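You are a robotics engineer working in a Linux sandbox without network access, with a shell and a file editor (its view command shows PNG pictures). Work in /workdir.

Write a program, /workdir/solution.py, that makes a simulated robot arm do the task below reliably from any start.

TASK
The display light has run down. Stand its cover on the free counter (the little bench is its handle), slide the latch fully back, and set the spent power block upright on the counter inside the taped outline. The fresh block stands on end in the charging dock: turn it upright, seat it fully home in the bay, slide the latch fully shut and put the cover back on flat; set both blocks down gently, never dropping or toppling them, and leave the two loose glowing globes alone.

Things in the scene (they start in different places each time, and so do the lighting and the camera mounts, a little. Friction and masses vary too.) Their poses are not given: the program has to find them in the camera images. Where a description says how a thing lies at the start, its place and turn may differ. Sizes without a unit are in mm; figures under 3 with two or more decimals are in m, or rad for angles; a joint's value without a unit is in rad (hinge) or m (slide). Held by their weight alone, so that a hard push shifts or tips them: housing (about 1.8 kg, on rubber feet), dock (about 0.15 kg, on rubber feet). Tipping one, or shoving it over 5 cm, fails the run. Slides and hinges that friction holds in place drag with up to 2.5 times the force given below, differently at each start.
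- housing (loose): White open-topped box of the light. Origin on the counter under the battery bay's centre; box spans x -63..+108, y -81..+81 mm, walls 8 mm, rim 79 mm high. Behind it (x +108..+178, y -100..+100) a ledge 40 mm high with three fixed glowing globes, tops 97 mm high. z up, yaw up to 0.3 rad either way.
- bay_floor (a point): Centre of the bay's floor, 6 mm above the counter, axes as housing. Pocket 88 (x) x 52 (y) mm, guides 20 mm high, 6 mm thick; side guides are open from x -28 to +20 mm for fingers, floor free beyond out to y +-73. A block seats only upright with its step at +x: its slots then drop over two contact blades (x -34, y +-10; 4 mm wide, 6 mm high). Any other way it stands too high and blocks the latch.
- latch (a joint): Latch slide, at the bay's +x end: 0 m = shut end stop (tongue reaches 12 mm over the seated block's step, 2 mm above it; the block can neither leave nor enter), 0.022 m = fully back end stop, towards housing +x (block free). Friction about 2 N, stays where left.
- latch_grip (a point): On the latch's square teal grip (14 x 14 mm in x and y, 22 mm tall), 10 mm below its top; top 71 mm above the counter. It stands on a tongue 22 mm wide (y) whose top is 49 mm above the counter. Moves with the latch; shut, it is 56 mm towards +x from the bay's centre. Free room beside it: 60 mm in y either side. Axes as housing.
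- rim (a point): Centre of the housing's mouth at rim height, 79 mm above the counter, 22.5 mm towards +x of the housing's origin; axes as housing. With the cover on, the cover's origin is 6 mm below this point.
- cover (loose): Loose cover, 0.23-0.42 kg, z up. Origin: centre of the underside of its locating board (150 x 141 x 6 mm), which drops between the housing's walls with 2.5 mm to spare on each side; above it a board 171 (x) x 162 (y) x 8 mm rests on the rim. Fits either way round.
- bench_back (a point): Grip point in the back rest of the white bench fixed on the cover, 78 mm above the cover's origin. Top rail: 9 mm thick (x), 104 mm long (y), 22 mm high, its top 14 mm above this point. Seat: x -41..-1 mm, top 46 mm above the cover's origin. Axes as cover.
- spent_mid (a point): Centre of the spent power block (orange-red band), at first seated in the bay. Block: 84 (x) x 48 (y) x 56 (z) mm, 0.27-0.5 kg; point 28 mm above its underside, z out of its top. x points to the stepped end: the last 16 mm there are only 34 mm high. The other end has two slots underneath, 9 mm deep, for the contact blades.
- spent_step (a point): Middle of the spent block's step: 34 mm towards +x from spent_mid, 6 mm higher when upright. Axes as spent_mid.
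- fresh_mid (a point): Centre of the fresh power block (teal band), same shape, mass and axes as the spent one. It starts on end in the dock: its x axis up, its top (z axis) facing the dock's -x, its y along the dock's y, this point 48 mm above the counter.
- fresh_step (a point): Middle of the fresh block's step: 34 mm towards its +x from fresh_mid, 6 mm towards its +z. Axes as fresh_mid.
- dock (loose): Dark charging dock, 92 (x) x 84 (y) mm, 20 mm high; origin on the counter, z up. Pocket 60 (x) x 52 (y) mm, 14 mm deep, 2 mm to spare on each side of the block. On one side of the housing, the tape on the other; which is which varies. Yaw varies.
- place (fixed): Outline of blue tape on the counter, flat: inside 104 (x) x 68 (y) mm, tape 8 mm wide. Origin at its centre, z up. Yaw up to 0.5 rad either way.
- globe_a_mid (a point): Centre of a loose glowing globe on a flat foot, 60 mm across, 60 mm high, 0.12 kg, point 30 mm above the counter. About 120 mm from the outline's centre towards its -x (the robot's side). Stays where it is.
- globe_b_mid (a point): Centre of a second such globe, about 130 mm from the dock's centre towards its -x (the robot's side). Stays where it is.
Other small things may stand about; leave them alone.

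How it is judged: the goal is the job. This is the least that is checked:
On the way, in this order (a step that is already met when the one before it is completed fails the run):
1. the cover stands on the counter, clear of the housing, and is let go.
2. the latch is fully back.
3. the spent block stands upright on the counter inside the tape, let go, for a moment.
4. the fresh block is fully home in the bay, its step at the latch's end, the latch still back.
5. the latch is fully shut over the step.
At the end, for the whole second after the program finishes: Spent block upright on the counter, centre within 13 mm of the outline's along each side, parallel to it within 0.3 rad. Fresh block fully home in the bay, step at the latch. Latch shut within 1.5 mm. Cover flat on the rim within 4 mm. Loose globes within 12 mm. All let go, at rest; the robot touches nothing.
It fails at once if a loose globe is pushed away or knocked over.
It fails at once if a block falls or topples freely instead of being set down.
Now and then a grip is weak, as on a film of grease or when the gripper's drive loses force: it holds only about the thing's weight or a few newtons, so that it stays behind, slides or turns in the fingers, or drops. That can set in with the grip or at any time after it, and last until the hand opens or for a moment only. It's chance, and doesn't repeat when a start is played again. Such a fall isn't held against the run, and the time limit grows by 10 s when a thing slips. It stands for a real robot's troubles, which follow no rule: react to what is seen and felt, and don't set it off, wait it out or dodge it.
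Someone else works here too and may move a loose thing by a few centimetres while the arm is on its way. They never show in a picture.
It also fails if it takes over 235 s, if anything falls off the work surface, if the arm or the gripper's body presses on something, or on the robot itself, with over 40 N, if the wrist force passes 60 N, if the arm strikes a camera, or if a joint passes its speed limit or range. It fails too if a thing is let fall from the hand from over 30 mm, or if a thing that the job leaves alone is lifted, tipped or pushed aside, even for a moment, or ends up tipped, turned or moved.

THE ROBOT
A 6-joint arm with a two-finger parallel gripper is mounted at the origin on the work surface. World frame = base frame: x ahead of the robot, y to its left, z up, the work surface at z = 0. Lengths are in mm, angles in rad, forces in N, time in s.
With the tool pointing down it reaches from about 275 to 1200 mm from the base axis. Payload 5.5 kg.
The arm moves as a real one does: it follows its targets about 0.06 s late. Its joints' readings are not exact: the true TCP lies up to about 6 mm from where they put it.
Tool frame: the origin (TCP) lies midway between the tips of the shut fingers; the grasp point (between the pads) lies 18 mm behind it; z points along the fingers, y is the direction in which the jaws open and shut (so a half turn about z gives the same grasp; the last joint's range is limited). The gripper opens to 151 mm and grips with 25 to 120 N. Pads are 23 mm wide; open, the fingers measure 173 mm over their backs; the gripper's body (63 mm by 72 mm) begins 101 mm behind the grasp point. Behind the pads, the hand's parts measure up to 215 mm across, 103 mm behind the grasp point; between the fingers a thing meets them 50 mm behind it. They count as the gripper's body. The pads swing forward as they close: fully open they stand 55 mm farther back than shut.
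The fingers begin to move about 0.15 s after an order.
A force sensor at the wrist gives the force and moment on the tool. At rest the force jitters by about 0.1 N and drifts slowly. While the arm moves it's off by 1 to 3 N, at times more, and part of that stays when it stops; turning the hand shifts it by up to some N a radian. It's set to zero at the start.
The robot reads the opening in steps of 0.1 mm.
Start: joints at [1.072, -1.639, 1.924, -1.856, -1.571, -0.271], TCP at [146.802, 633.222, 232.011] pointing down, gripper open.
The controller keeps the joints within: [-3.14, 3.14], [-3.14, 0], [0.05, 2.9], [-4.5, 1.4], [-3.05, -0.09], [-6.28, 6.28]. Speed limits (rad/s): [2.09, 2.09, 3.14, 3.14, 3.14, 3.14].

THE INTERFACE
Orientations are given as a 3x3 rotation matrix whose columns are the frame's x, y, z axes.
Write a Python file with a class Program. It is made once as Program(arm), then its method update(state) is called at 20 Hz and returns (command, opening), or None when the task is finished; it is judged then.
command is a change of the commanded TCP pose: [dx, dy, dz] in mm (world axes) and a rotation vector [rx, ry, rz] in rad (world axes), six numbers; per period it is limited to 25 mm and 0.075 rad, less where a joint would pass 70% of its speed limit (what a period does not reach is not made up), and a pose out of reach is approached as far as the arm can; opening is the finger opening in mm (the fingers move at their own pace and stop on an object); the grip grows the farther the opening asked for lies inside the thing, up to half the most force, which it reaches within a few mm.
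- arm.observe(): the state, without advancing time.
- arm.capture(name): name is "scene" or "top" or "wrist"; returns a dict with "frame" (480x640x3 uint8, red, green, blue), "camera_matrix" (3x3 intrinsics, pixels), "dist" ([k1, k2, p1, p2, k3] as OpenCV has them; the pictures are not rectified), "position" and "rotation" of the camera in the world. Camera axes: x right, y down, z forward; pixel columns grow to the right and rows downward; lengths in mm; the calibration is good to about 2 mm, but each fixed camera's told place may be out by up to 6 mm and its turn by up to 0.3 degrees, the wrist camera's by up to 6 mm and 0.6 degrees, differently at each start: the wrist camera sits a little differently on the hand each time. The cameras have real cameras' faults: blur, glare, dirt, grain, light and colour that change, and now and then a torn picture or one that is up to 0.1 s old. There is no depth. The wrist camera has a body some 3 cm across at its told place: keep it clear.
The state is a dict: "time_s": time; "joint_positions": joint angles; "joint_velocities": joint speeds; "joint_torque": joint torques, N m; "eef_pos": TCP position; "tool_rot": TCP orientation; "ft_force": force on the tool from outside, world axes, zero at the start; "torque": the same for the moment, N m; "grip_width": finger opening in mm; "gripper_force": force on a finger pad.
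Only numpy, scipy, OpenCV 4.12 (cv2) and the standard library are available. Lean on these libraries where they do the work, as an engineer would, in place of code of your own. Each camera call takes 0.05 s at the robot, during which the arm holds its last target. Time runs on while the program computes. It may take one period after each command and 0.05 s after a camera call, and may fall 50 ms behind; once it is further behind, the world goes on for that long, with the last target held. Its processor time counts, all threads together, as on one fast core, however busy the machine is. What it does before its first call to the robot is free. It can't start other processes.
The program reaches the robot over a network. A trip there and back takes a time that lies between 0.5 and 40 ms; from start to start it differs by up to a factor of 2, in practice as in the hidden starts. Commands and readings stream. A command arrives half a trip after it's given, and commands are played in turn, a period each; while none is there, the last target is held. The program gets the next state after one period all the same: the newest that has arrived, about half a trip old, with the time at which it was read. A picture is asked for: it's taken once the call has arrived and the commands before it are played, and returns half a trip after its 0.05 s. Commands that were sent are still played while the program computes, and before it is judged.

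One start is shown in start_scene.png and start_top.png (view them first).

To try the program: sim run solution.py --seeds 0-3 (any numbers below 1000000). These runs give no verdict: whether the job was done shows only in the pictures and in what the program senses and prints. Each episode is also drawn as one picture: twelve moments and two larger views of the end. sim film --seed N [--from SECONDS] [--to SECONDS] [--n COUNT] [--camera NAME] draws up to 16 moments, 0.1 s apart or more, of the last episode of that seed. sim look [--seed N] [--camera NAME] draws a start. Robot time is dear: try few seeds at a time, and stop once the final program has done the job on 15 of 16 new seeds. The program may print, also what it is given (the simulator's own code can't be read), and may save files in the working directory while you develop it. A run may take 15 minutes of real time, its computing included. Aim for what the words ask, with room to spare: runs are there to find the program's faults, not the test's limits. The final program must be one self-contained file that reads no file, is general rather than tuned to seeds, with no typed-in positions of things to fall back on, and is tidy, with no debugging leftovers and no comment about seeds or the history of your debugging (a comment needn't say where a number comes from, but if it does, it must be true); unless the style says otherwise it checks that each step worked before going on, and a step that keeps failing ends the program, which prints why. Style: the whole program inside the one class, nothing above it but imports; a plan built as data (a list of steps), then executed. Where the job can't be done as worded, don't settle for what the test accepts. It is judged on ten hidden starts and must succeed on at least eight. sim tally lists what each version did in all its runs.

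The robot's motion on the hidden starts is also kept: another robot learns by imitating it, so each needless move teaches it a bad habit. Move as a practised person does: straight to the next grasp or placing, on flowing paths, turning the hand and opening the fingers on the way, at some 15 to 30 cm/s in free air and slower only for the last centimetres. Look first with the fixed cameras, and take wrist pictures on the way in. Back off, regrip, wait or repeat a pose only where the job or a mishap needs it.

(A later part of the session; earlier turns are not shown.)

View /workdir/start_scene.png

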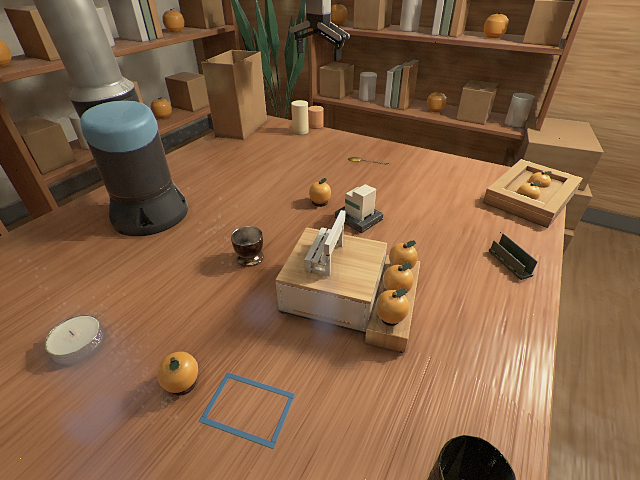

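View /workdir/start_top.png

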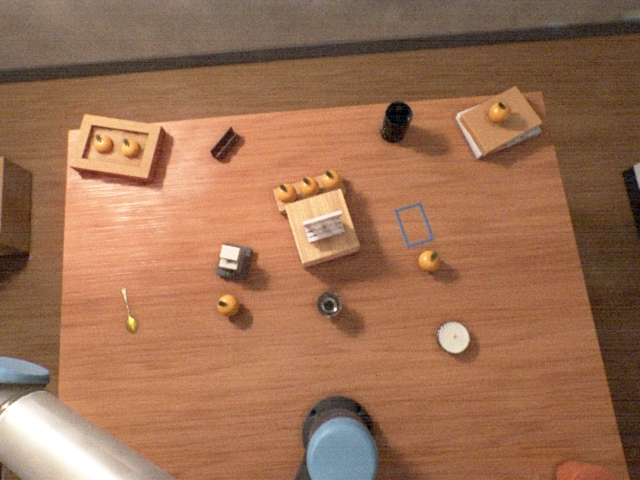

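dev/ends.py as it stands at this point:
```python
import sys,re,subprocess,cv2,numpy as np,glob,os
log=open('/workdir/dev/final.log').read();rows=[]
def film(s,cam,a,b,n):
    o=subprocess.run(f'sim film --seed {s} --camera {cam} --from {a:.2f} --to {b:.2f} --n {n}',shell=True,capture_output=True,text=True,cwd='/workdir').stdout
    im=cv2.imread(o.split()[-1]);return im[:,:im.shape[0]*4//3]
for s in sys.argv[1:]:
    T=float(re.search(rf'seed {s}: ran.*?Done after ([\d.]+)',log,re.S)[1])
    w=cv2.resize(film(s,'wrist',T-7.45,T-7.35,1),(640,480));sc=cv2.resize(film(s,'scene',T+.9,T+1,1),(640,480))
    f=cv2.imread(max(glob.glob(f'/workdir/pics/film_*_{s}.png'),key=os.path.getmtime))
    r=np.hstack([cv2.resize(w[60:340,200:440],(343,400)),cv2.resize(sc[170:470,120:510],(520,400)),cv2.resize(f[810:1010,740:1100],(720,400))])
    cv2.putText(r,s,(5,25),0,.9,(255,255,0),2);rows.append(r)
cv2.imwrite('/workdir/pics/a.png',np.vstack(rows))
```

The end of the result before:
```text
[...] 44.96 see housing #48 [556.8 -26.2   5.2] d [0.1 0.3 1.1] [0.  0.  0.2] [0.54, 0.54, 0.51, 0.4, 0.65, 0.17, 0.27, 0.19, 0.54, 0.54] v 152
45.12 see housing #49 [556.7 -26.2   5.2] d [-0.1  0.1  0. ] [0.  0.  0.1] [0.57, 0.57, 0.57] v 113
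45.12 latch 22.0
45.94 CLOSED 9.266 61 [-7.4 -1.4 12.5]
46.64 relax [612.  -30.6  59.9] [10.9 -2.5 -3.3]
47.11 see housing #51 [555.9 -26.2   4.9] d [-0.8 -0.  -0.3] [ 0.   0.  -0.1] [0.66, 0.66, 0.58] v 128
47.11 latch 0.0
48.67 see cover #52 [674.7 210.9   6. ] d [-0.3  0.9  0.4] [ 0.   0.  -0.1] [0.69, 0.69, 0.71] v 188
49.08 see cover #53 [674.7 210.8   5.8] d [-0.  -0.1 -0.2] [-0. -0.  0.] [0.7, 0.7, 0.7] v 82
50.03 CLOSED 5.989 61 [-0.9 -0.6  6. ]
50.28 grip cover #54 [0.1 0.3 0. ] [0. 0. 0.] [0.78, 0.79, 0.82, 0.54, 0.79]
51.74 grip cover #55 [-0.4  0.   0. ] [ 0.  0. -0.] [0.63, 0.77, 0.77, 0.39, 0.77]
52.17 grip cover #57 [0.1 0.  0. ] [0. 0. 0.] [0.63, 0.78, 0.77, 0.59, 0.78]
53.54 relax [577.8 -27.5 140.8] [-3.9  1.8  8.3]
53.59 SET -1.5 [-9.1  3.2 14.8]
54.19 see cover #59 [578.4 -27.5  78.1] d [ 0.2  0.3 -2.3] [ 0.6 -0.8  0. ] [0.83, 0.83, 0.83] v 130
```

```bash
cd /workdir; awk 'length>120' solution.py; cp solution.py dev/v_final5.py; sim run solution.py --seeds 500-503 | tee dev/final.log | grep -v -e drawn -e printed; sim tally | tail -1; python3 dev/ends.py 500 501 502 503
```

View /workdir/pics/a.png

```text
seed 500: ran (45.12 s, 0.45 s of it while the program computed)
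  peaks (forces smoothed over 0.04 s; joint_speed as a share of its limit): {'wrist_N': 25.38, 'joint_speed': 0.52}
    Done after 43.8 s.
seed 501: ran (45.22 s, 0.42 s of it while the program computed)
  peaks (forces smoothed over 0.04 s; joint_speed as a share of its limit): {'wrist_N': 24.2, 'joint_speed': 0.61}
    Done after 43.9 s.
seed 502: ran (39.02 s, 0.43 s of it while the program computed)
  peaks (forces smoothed over 0.04 s; joint_speed as a share of its limit): {'wrist_N': 25.09, 'joint_speed': 0.62}
    Done after 37.7 s.
seed 503: ran (39.01 s, 0.46 s of it while the program computed)
  peaks (forces smoothed over 0.04 s; joint_speed as a share of its limit): {'wrist_N': 25.31, 'joint_speed': 0.59}
    Done after 37.7 s.
4 run
version 34, solution.py as it stands: 4 runs, on seeds 500-503; peak wrist force 25 N, highest fall 1 mm, largest shift of a thing to be left alone 0 mm
```

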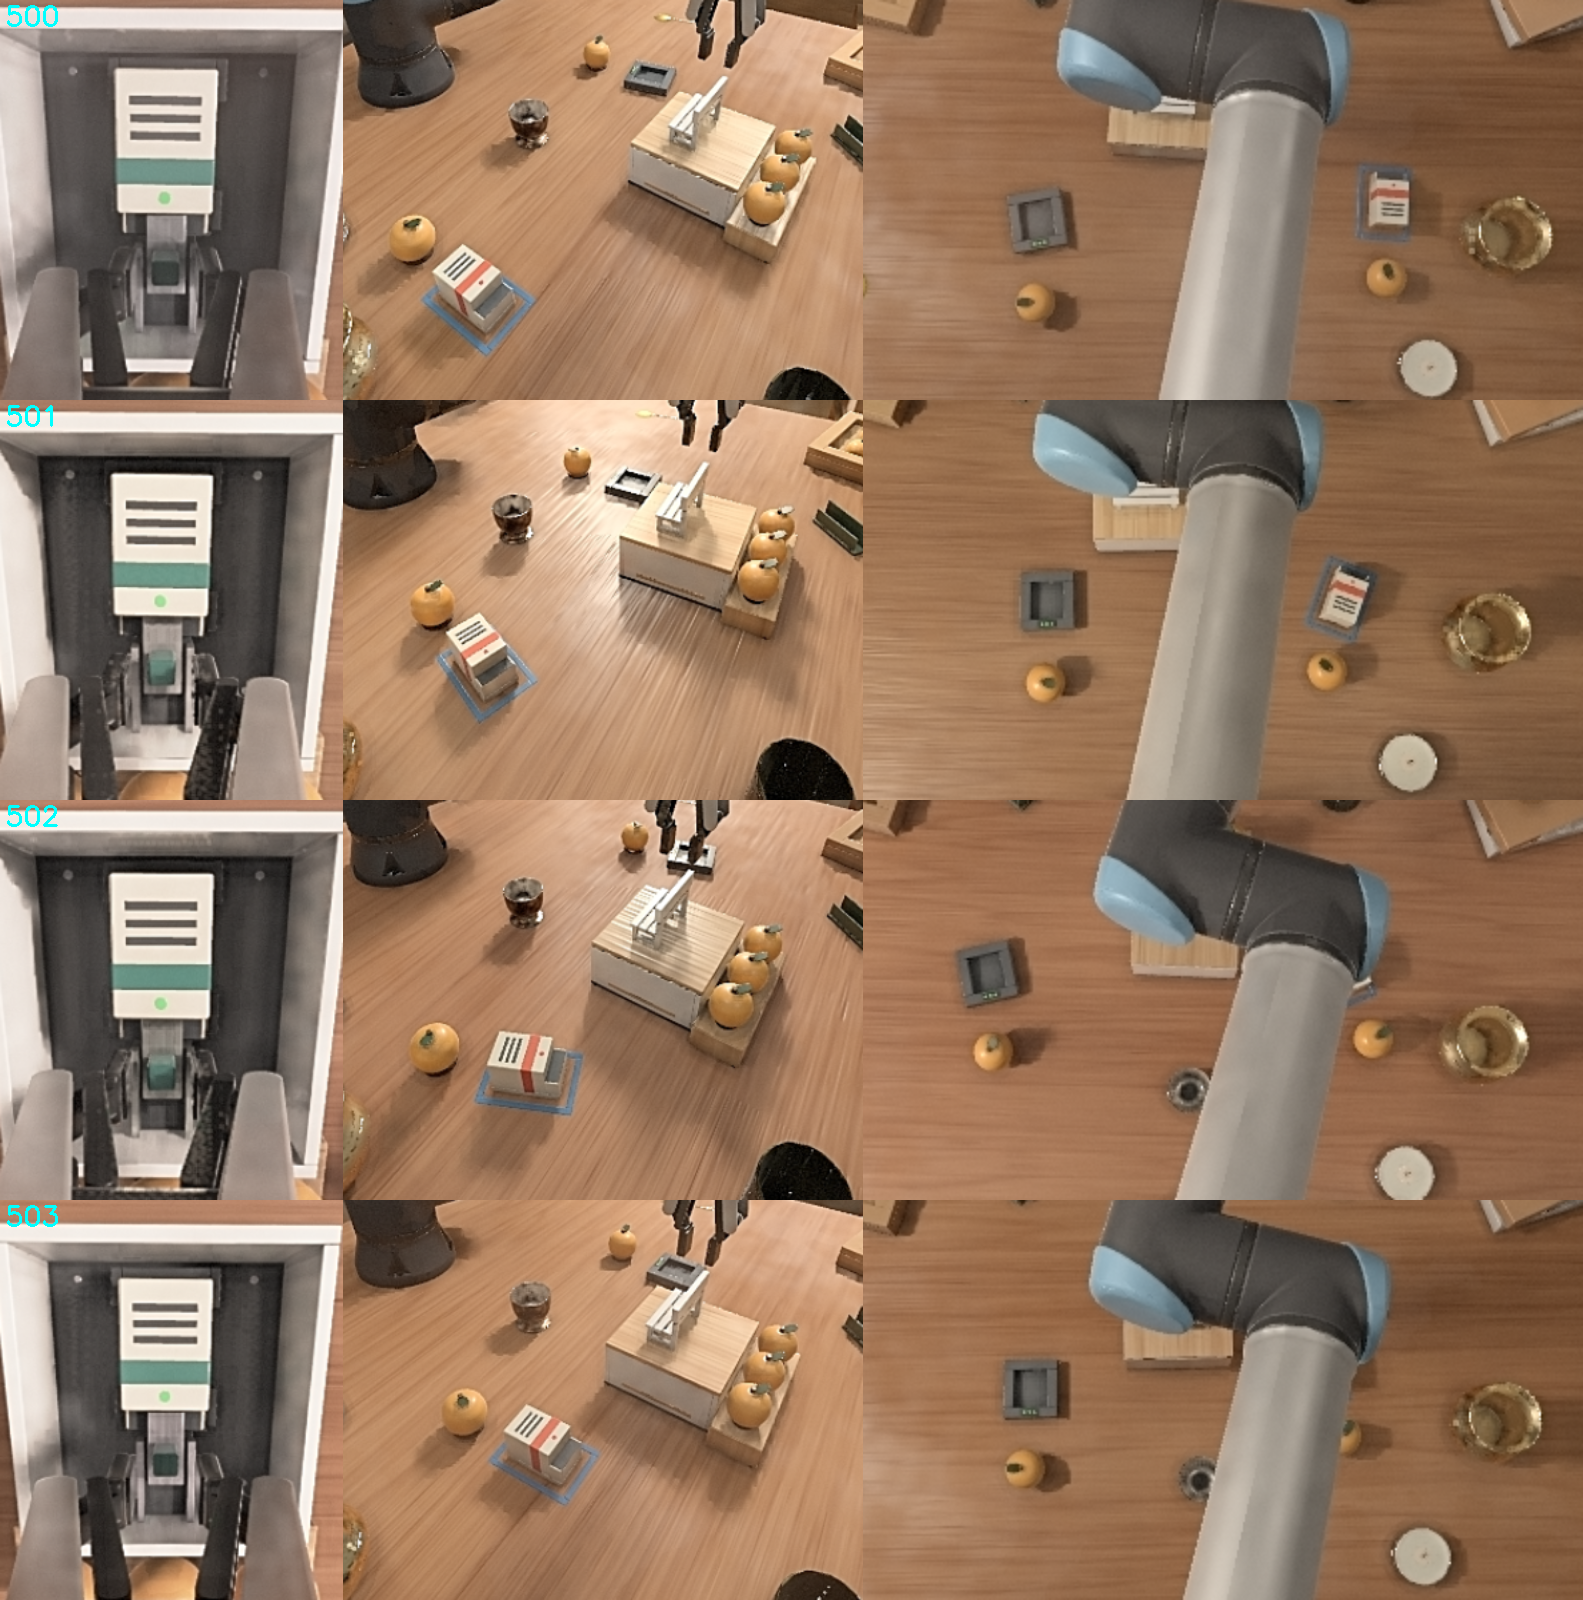

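```bash
cd /workdir; sim run solution.py --seeds 504-507 | tee -a dev/final.log | grep -v -e drawn -e printed; sim tally | tail -1; python3 dev/ends.py 504 505 506 507
```

View /workdir/pics/a.png

```text
seed 504: ran (48.69 s, 0.47 s of it while the program computed)
  peaks (forces smoothed over 0.04 s; joint_speed as a share of its limit): {'wrist_N': 25.55, 'joint_speed': 0.51}
    28.3 s, seat the fresh block in the bay: it slid in the fingers and was put back
    Done after 47.4 s.
seed 505: ran (51.34 s, 0.42 s of it while the program computed)
  peaks (forces smoothed over 0.04 s; joint_speed as a share of its limit): {'wrist_N': 23.55, 'joint_speed': 0.5}
    15.0 s, set the spent block inside the tape: it slid in the fingers and was put back
    Done after 50.0 s.
seed 506: ran (40.89 s, 0.74 s of it while the program computed)
  peaks (forces smoothed over 0.04 s; joint_speed as a share of its limit): {'wrist_N': 27.43, 'joint_speed': 0.62}
    Done after 39.6 s.
seed 507: ran (43.0 s, 0.39 s of it while the program computed)
  peaks (forces smoothed over 0.04 s; joint_speed as a share of its limit): {'wrist_N': 25.42, 'joint_speed': 0.59}
    15.0 s, set the spent block inside the tape: it slid in the fingers and was put back
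    Done after 41.7 s.
4 run
version 34, solution.py as it stands: 8 runs, on seeds 500-507; peak wrist force 27 N, highest fall 1 mm, largest shift of a thing to be left alone 0 mm
```

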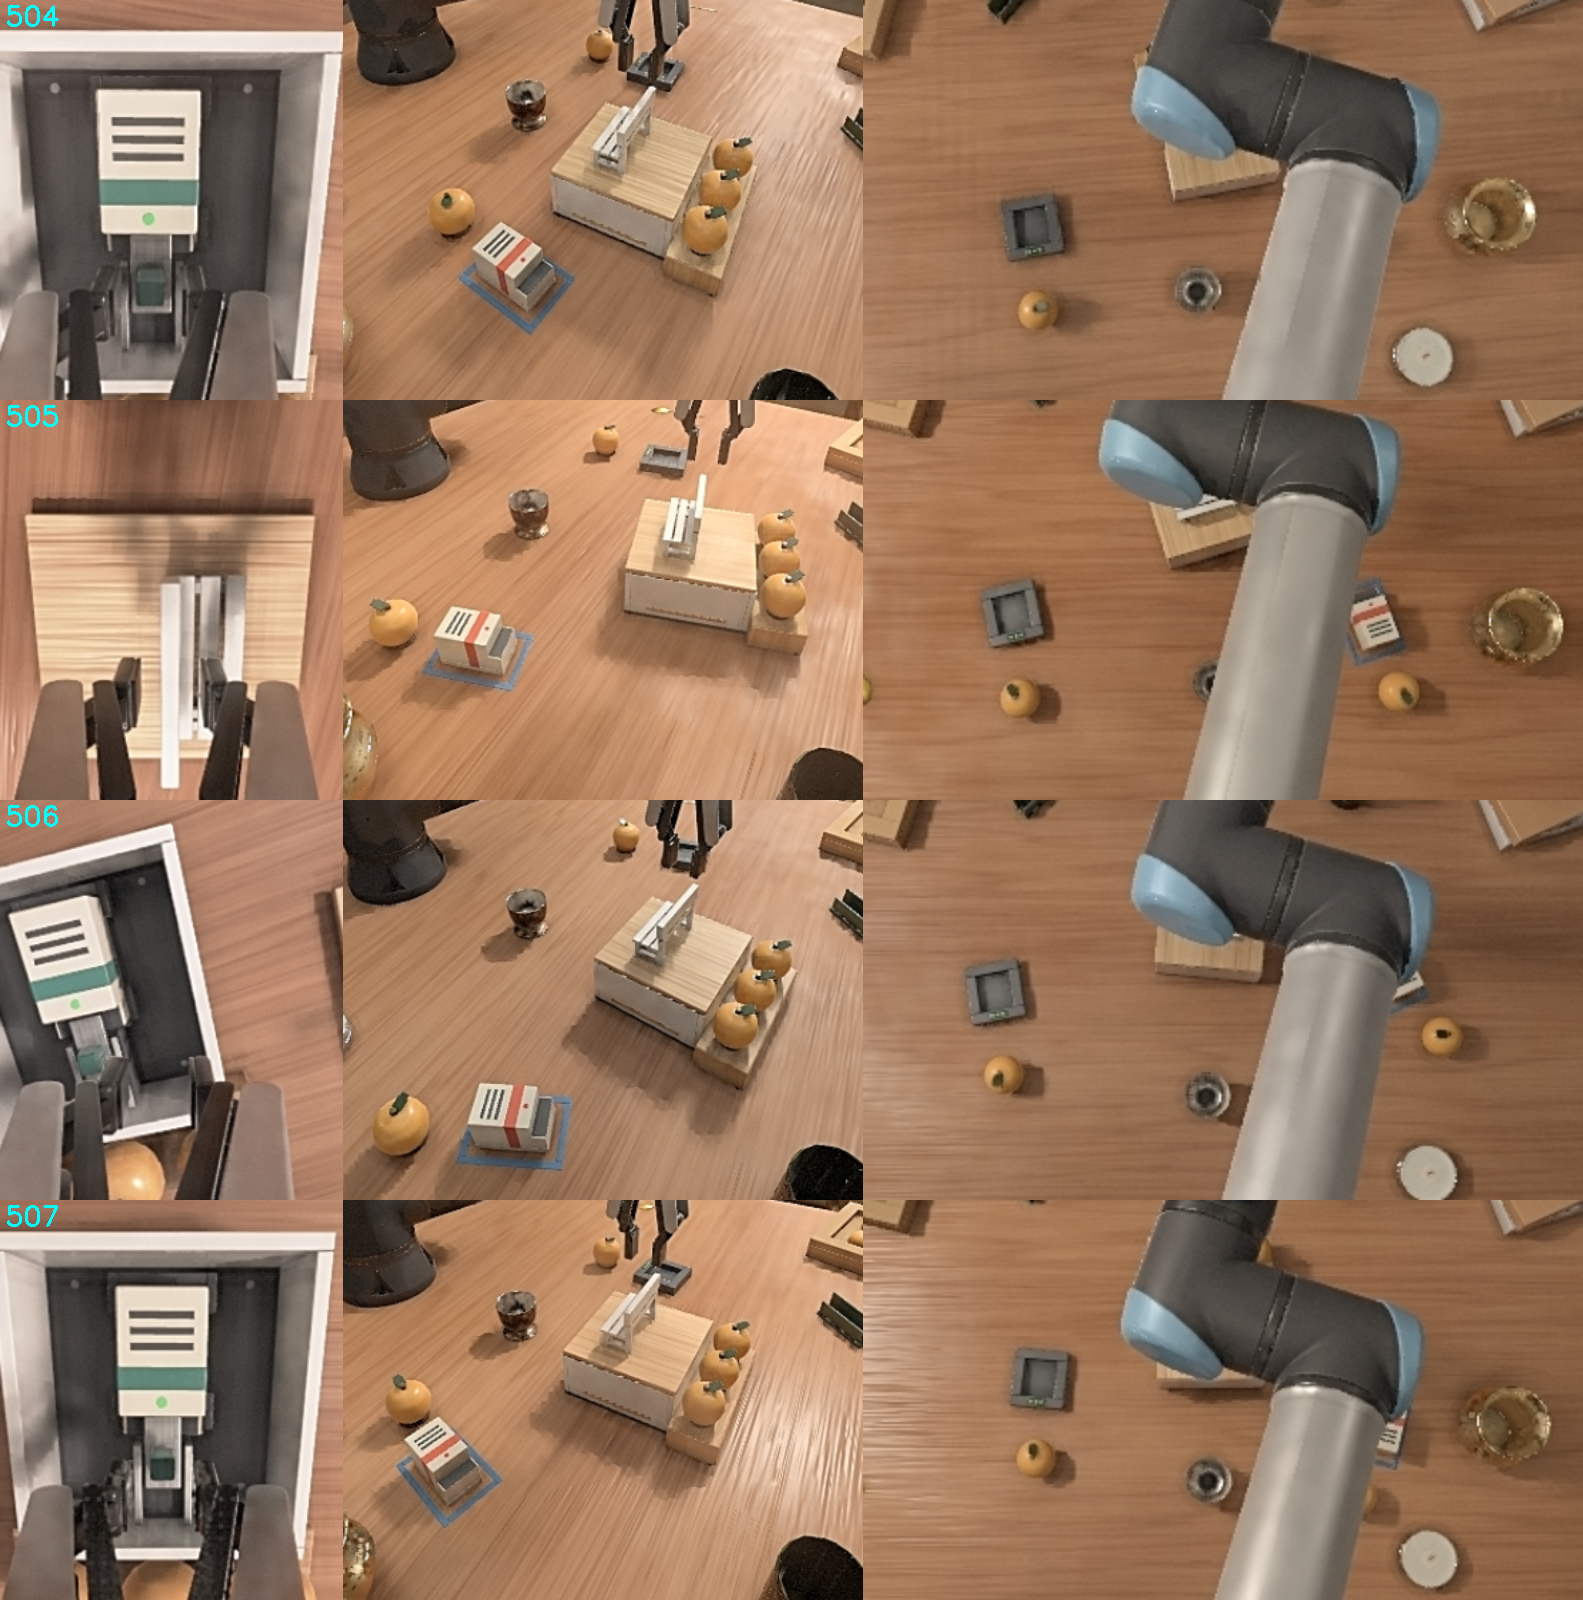

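```bash
cd /workdir; sim run solution.py --seeds 508-511 | tee -a dev/final.log | grep -v -e drawn -e printed; sim tally | tail -1; python3 dev/ends.py 508 509 510 511; sim film --seed 505 --camera wrist --from 39.4 --to 49.9 --n 16; cp $(ls -t pics/part_*_505.png | head -1) pics/b.png
```

View /workdir/pics/a.png

View /workdir/pics/b.png

```text
seed 508: ran (42.73 s, 0.42 s of it while the program computed)
  peaks (forces smoothed over 0.04 s; joint_speed as a share of its limit): {'wrist_N': 25.5, 'joint_speed': 0.62}
    34.3 s, put the cover back: it slipped out of the fingers
    Done after 41.4 s.
seed 509: ran (38.94 s, 0.42 s of it while the program computed)
  peaks (forces smoothed over 0.04 s; joint_speed as a share of its limit): {'wrist_N': 25.41, 'joint_speed': 0.59}
    Done after 37.6 s.
seed 510: ran (40.08 s, 0.45 s of it while the program computed)
  peaks (forces smoothed over 0.04 s; joint_speed as a share of its limit): {'wrist_N': 24.26, 'joint_speed': 0.61}
    Done after 38.8 s.
seed 511: ran (45.37 s, 0.53 s of it while the program computed)
  peaks (forces smoothed over 0.04 s; joint_speed as a share of its limit): {'wrist_N': 25.9, 'joint_speed': 0.55}
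    Done after 44.1 s.
4 run
version 34, solution.py as it stands: 12 runs, on seeds 500-511; peak wrist force 27 N, highest fall 1 mm, largest shift of a thing to be left alone 1 mm
picture: /workdir/pics/part_56_505.png
```

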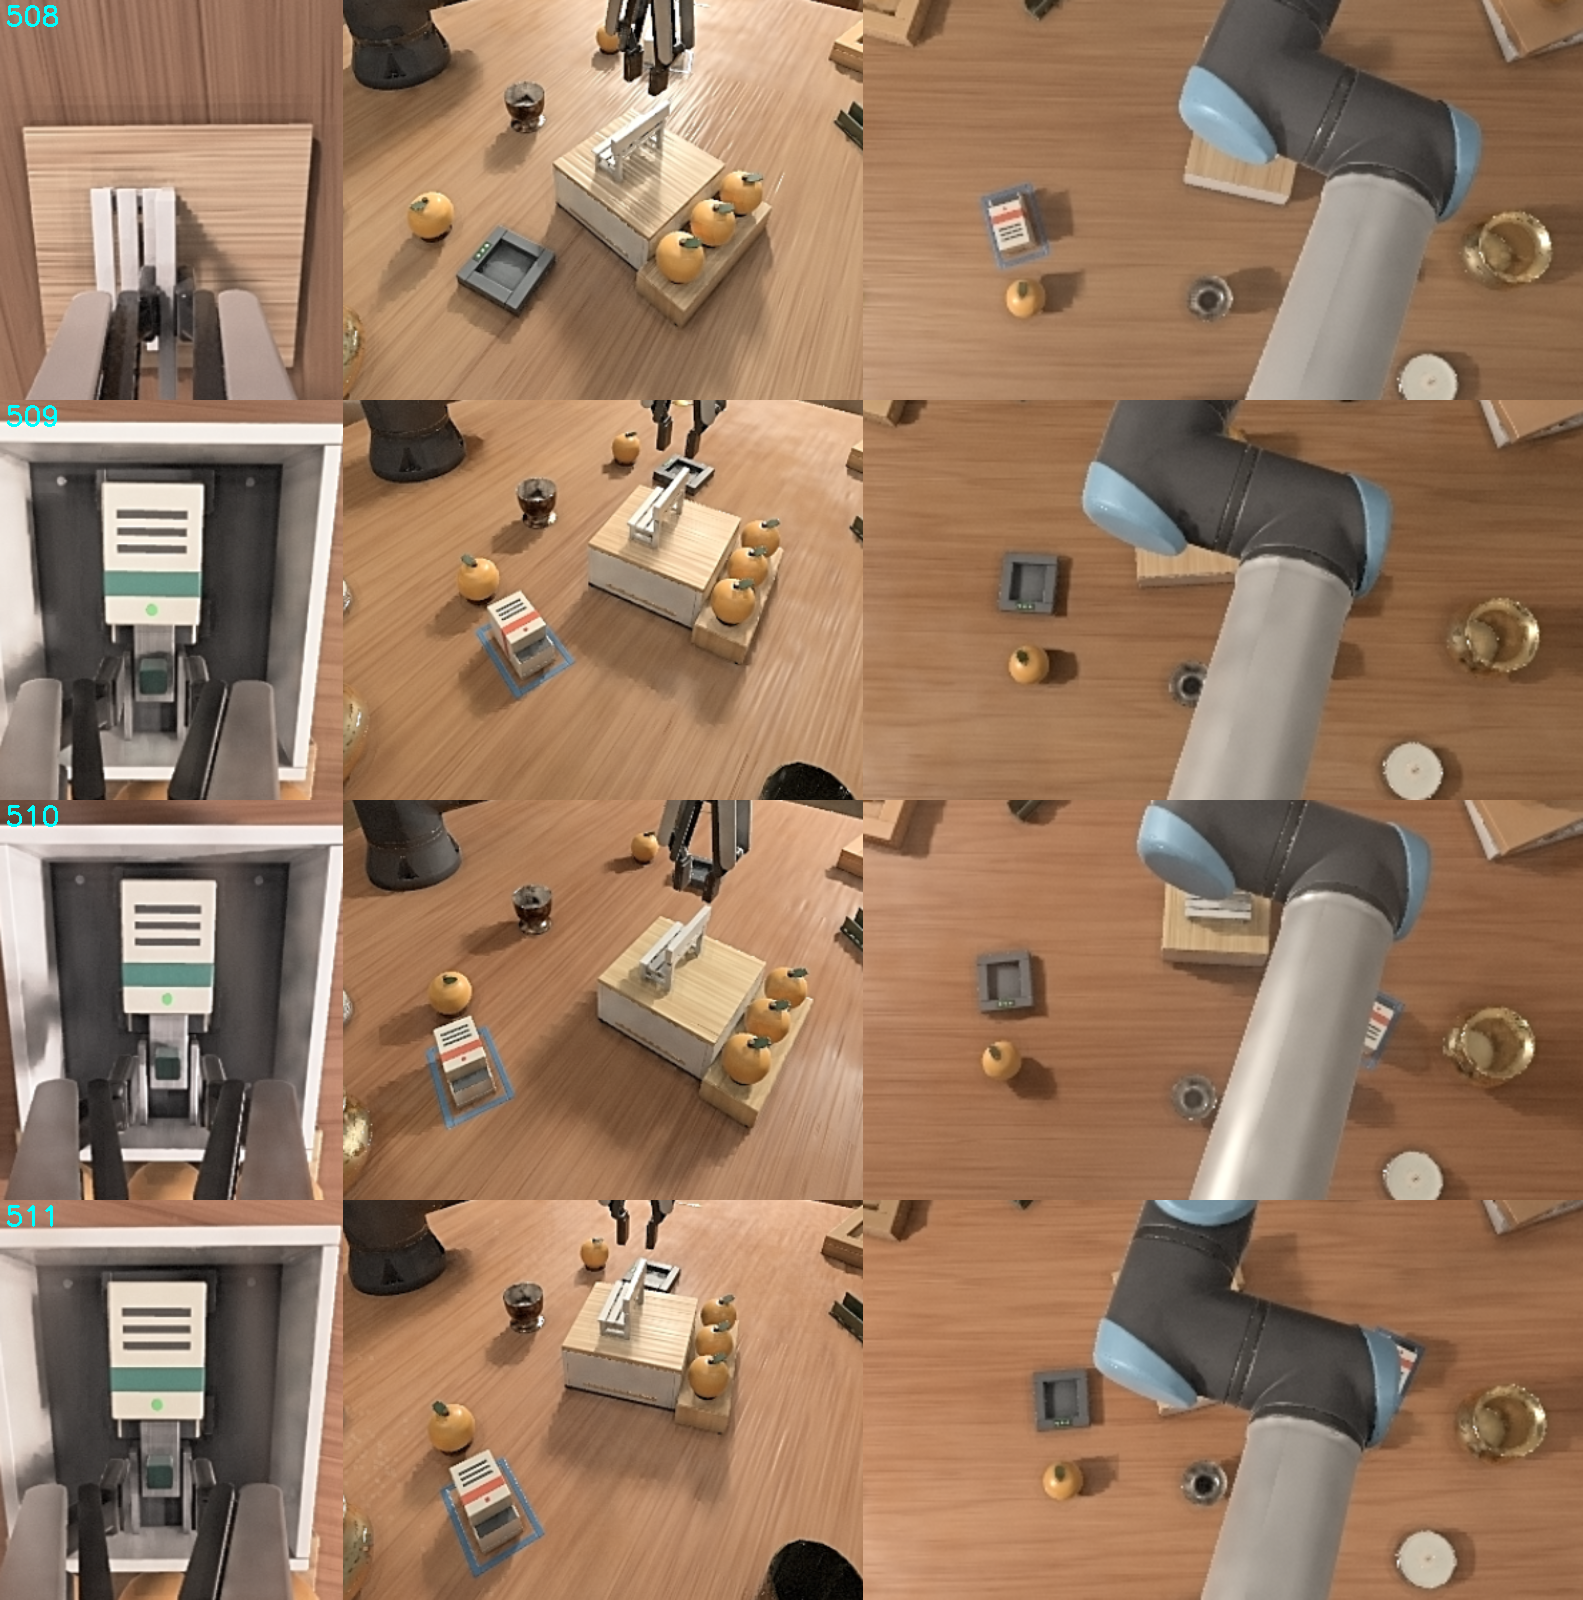

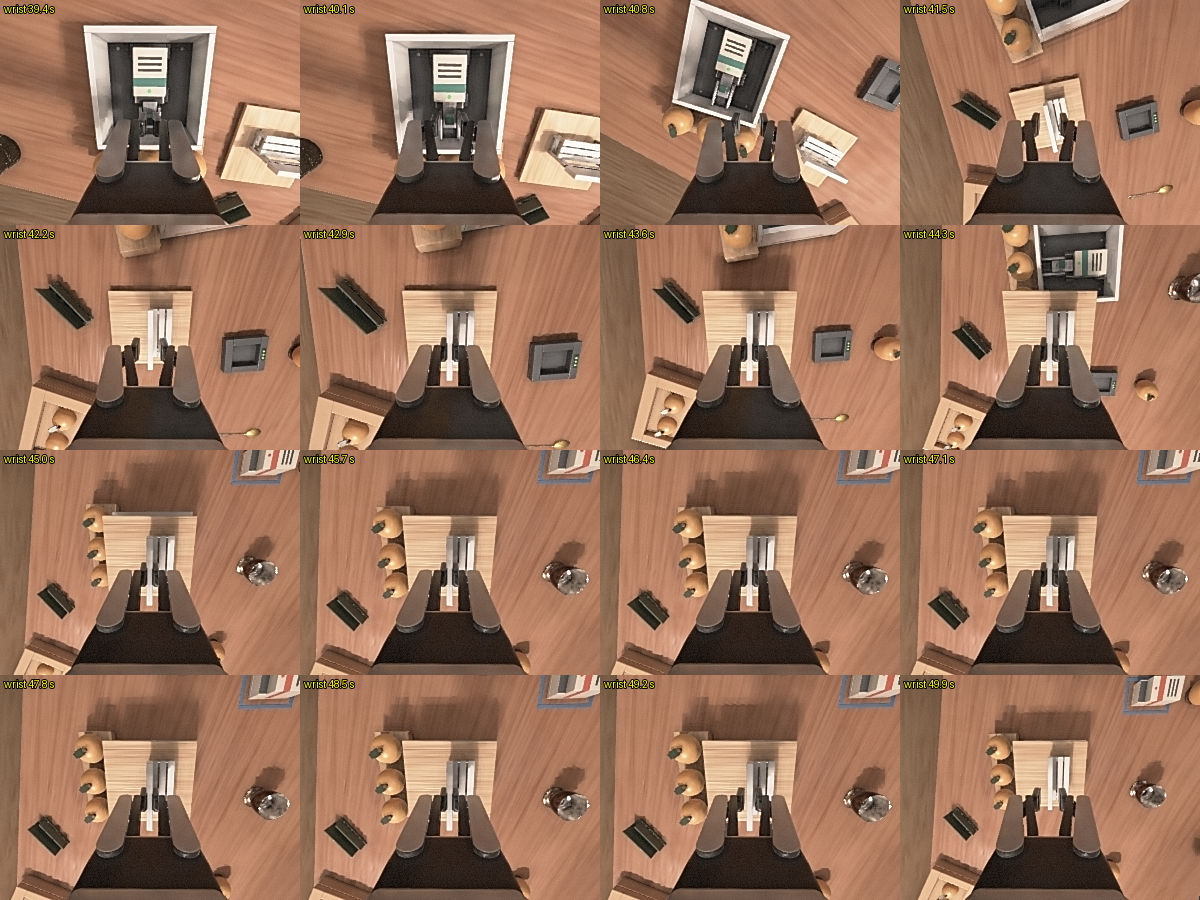

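```bash
cd /workdir; sim run solution.py --seeds 512-515 | tee -a dev/final.log | grep -v -e drawn -e printed; sim tally | tail -14; python3 dev/ends.py 512 513 514 515; sim film --seed 508 --camera wrist --from 30.6 --to 31.2 --n 4; cp $(ls -t pics/part_*_508.png | head -1) pics/b.png; cmp solution.py dev/v_final5.py; grep -nE 'seed|debug|open\(|print' solution.py; for f in $(grep -oP '(?<=def )\w+' solution.py); do [ $(grep -cw $f solution.py) -lt 2 ] && echo once $f; done; wc -l solution.py
```

View /workdir/pics/a.png

View /workdir/pics/b.png

```text
seed 512: ran (39.28 s, 0.45 s of it while the program computed)
  peaks (forces smoothed over 0.04 s; joint_speed as a share of its limit): {'wrist_N': 27.58, 'joint_speed': 0.62}
    Done after 38.0 s.
seed 513: ran (39.0 s, 0.4 s of it while the program computed)
  peaks (forces smoothed over 0.04 s; joint_speed as a share of its limit): {'wrist_N': 26.85, 'joint_speed': 0.62}
    Done after 37.7 s.
seed 514: ran (39.88 s, 0.41 s of it while the program computed)
  peaks (forces smoothed over 0.04 s; joint_speed as a share of its limit): {'wrist_N': 24.98, 'joint_speed': 0.62}
    Done after 38.6 s.
seed 515: ran (39.91 s, 0.42 s of it while the program computed)
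  peaks (forces smoothed over 0.04 s; joint_speed as a share of its limit): {'wrist_N': 24.1, 'joint_speed': 0.62}
    Done after 38.6 s.
4 run
versions 1-22: 49 runs
version 23, solution.py: 8 runs, on seeds 100-107; peak wrist force 27 N, highest fall 0 mm, largest shift of a thing to be left alone 1 mm
version 24, dev/logged.py: 1 runs, on seeds 105; peak wrist force 26 N, highest fall 0 mm, largest shift of a thing to be left alone 0 mm
version 25, dev/logged.py: 2 runs, on seeds 104-105; peak wrist force 27 N, highest fall 0 mm, largest shift of a thing to be left alone 1 mm
version 26, dev/logged.py: 1 runs, on seeds 104; peak wrist force 27 N, highest fall 0 mm, largest shift of a thing to be left alone 0 mm
version 27, solution.py: 4 runs, on seeds 200-203; peak wrist force 26 N, highest fall 1 mm, largest shift of a thing to be left alone 1 mm
version 28, dev/logged.py: 1 runs, on seeds 201; peak wrist force 25 N, highest fall 0 mm, largest shift of a thing to be left alone 1 mm
version 29, solution.py: 8 runs, on seeds 300-307; peak wrist force 27 N, highest fall 1 mm, largest shift of a thing to be left alone 1 mm
version 30, solution.py: 5 runs, on seeds 306,400-403; peak wrist force 33 N, highest fall 0 mm, largest shift of a thing to be left alone 2 mm
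version 31, dev/logged.py: 1 runs, on seeds 400; peak wrist force 26 N, highest fall 0 mm, largest shift of a thing to be left alone 6 mm
version 32, dev/logged.py: 1 runs, on seeds 400; peak wrist force 26 N, highest fall 0 mm, largest shift of a thing to be left alone 2 mm
version 33, dev/logged.py: 1 runs, on seeds 400; peak wrist force 26 N, highest fall 0 mm, largest shift of a thing to be left alone 1 mm
version 34, solution.py as it stands: 16 runs, on seeds 500-515; peak wrist force 28 N, highest fall 1 mm, largest shift of a thing to be left alone 1 mm
picture: /workdir/pics/part_65_508.png
109:                    print(f"{self.state['time_s']:.1f} s, {title}: {why}")
111:                print(f"Giving up: could not {title} in {self.TRIES} tries.")
113:        print(f"Done after {self.state['time_s']:.1f} s.")
once __init__
1108 solution.py
```

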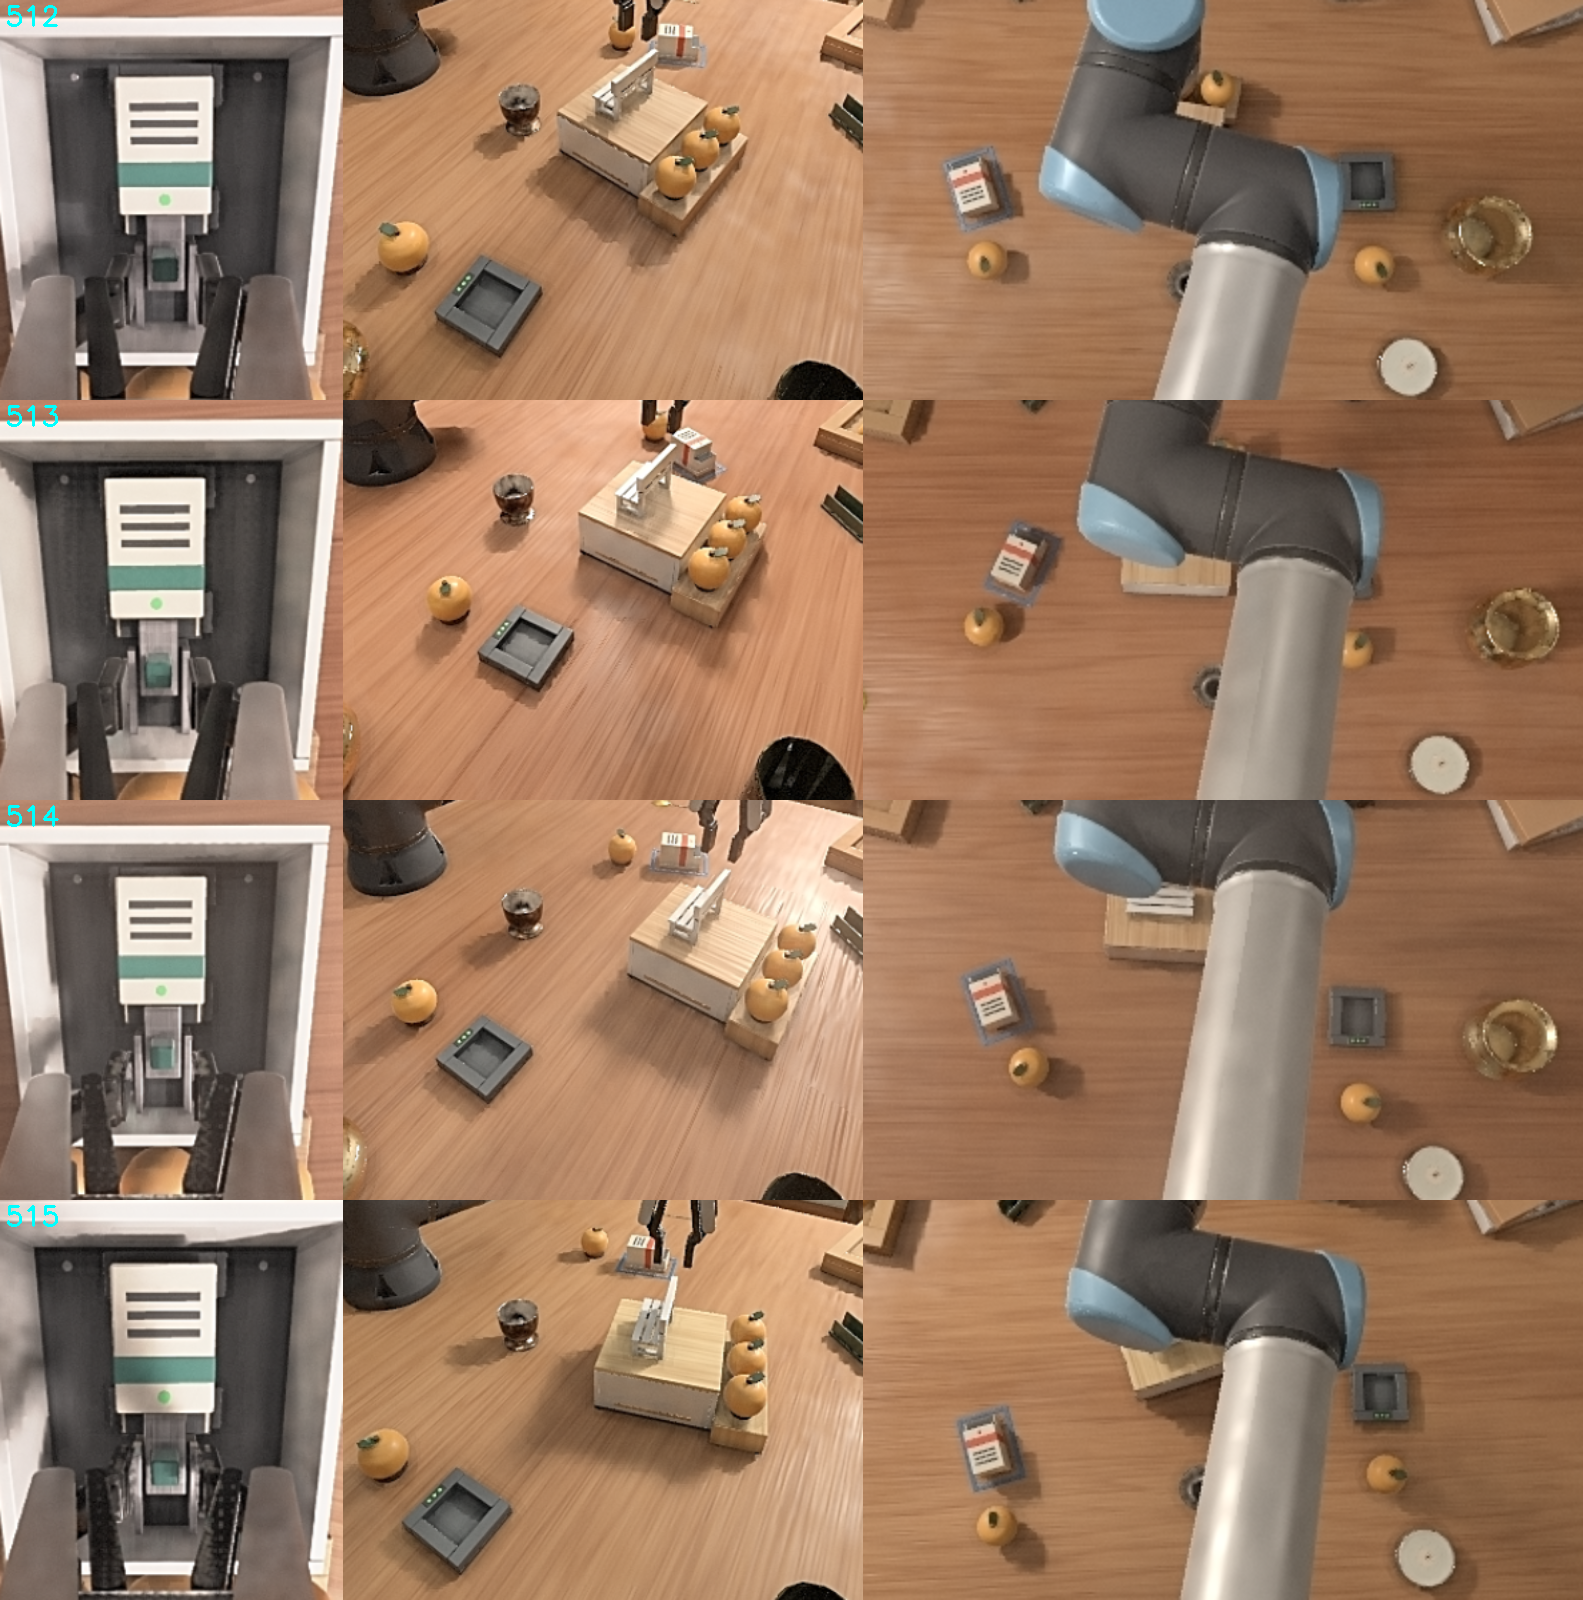

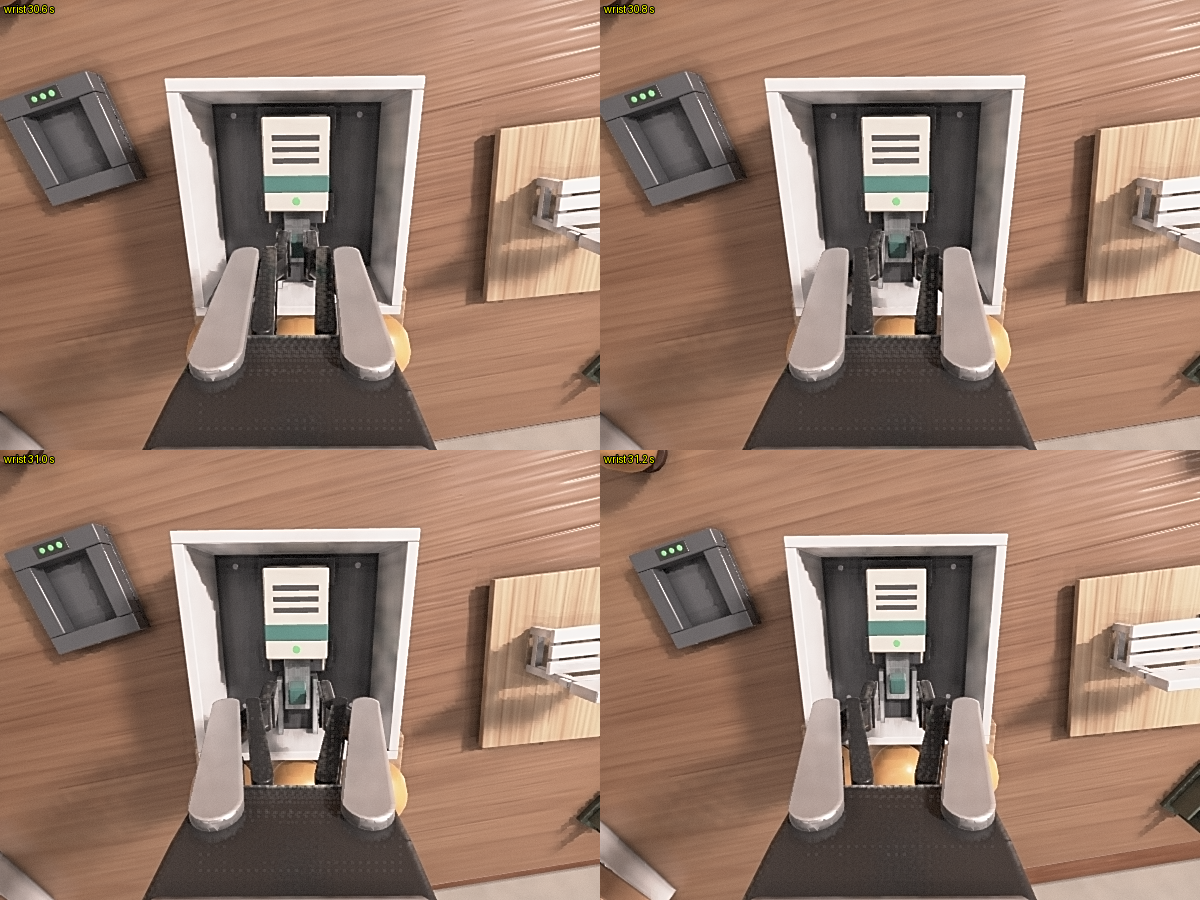

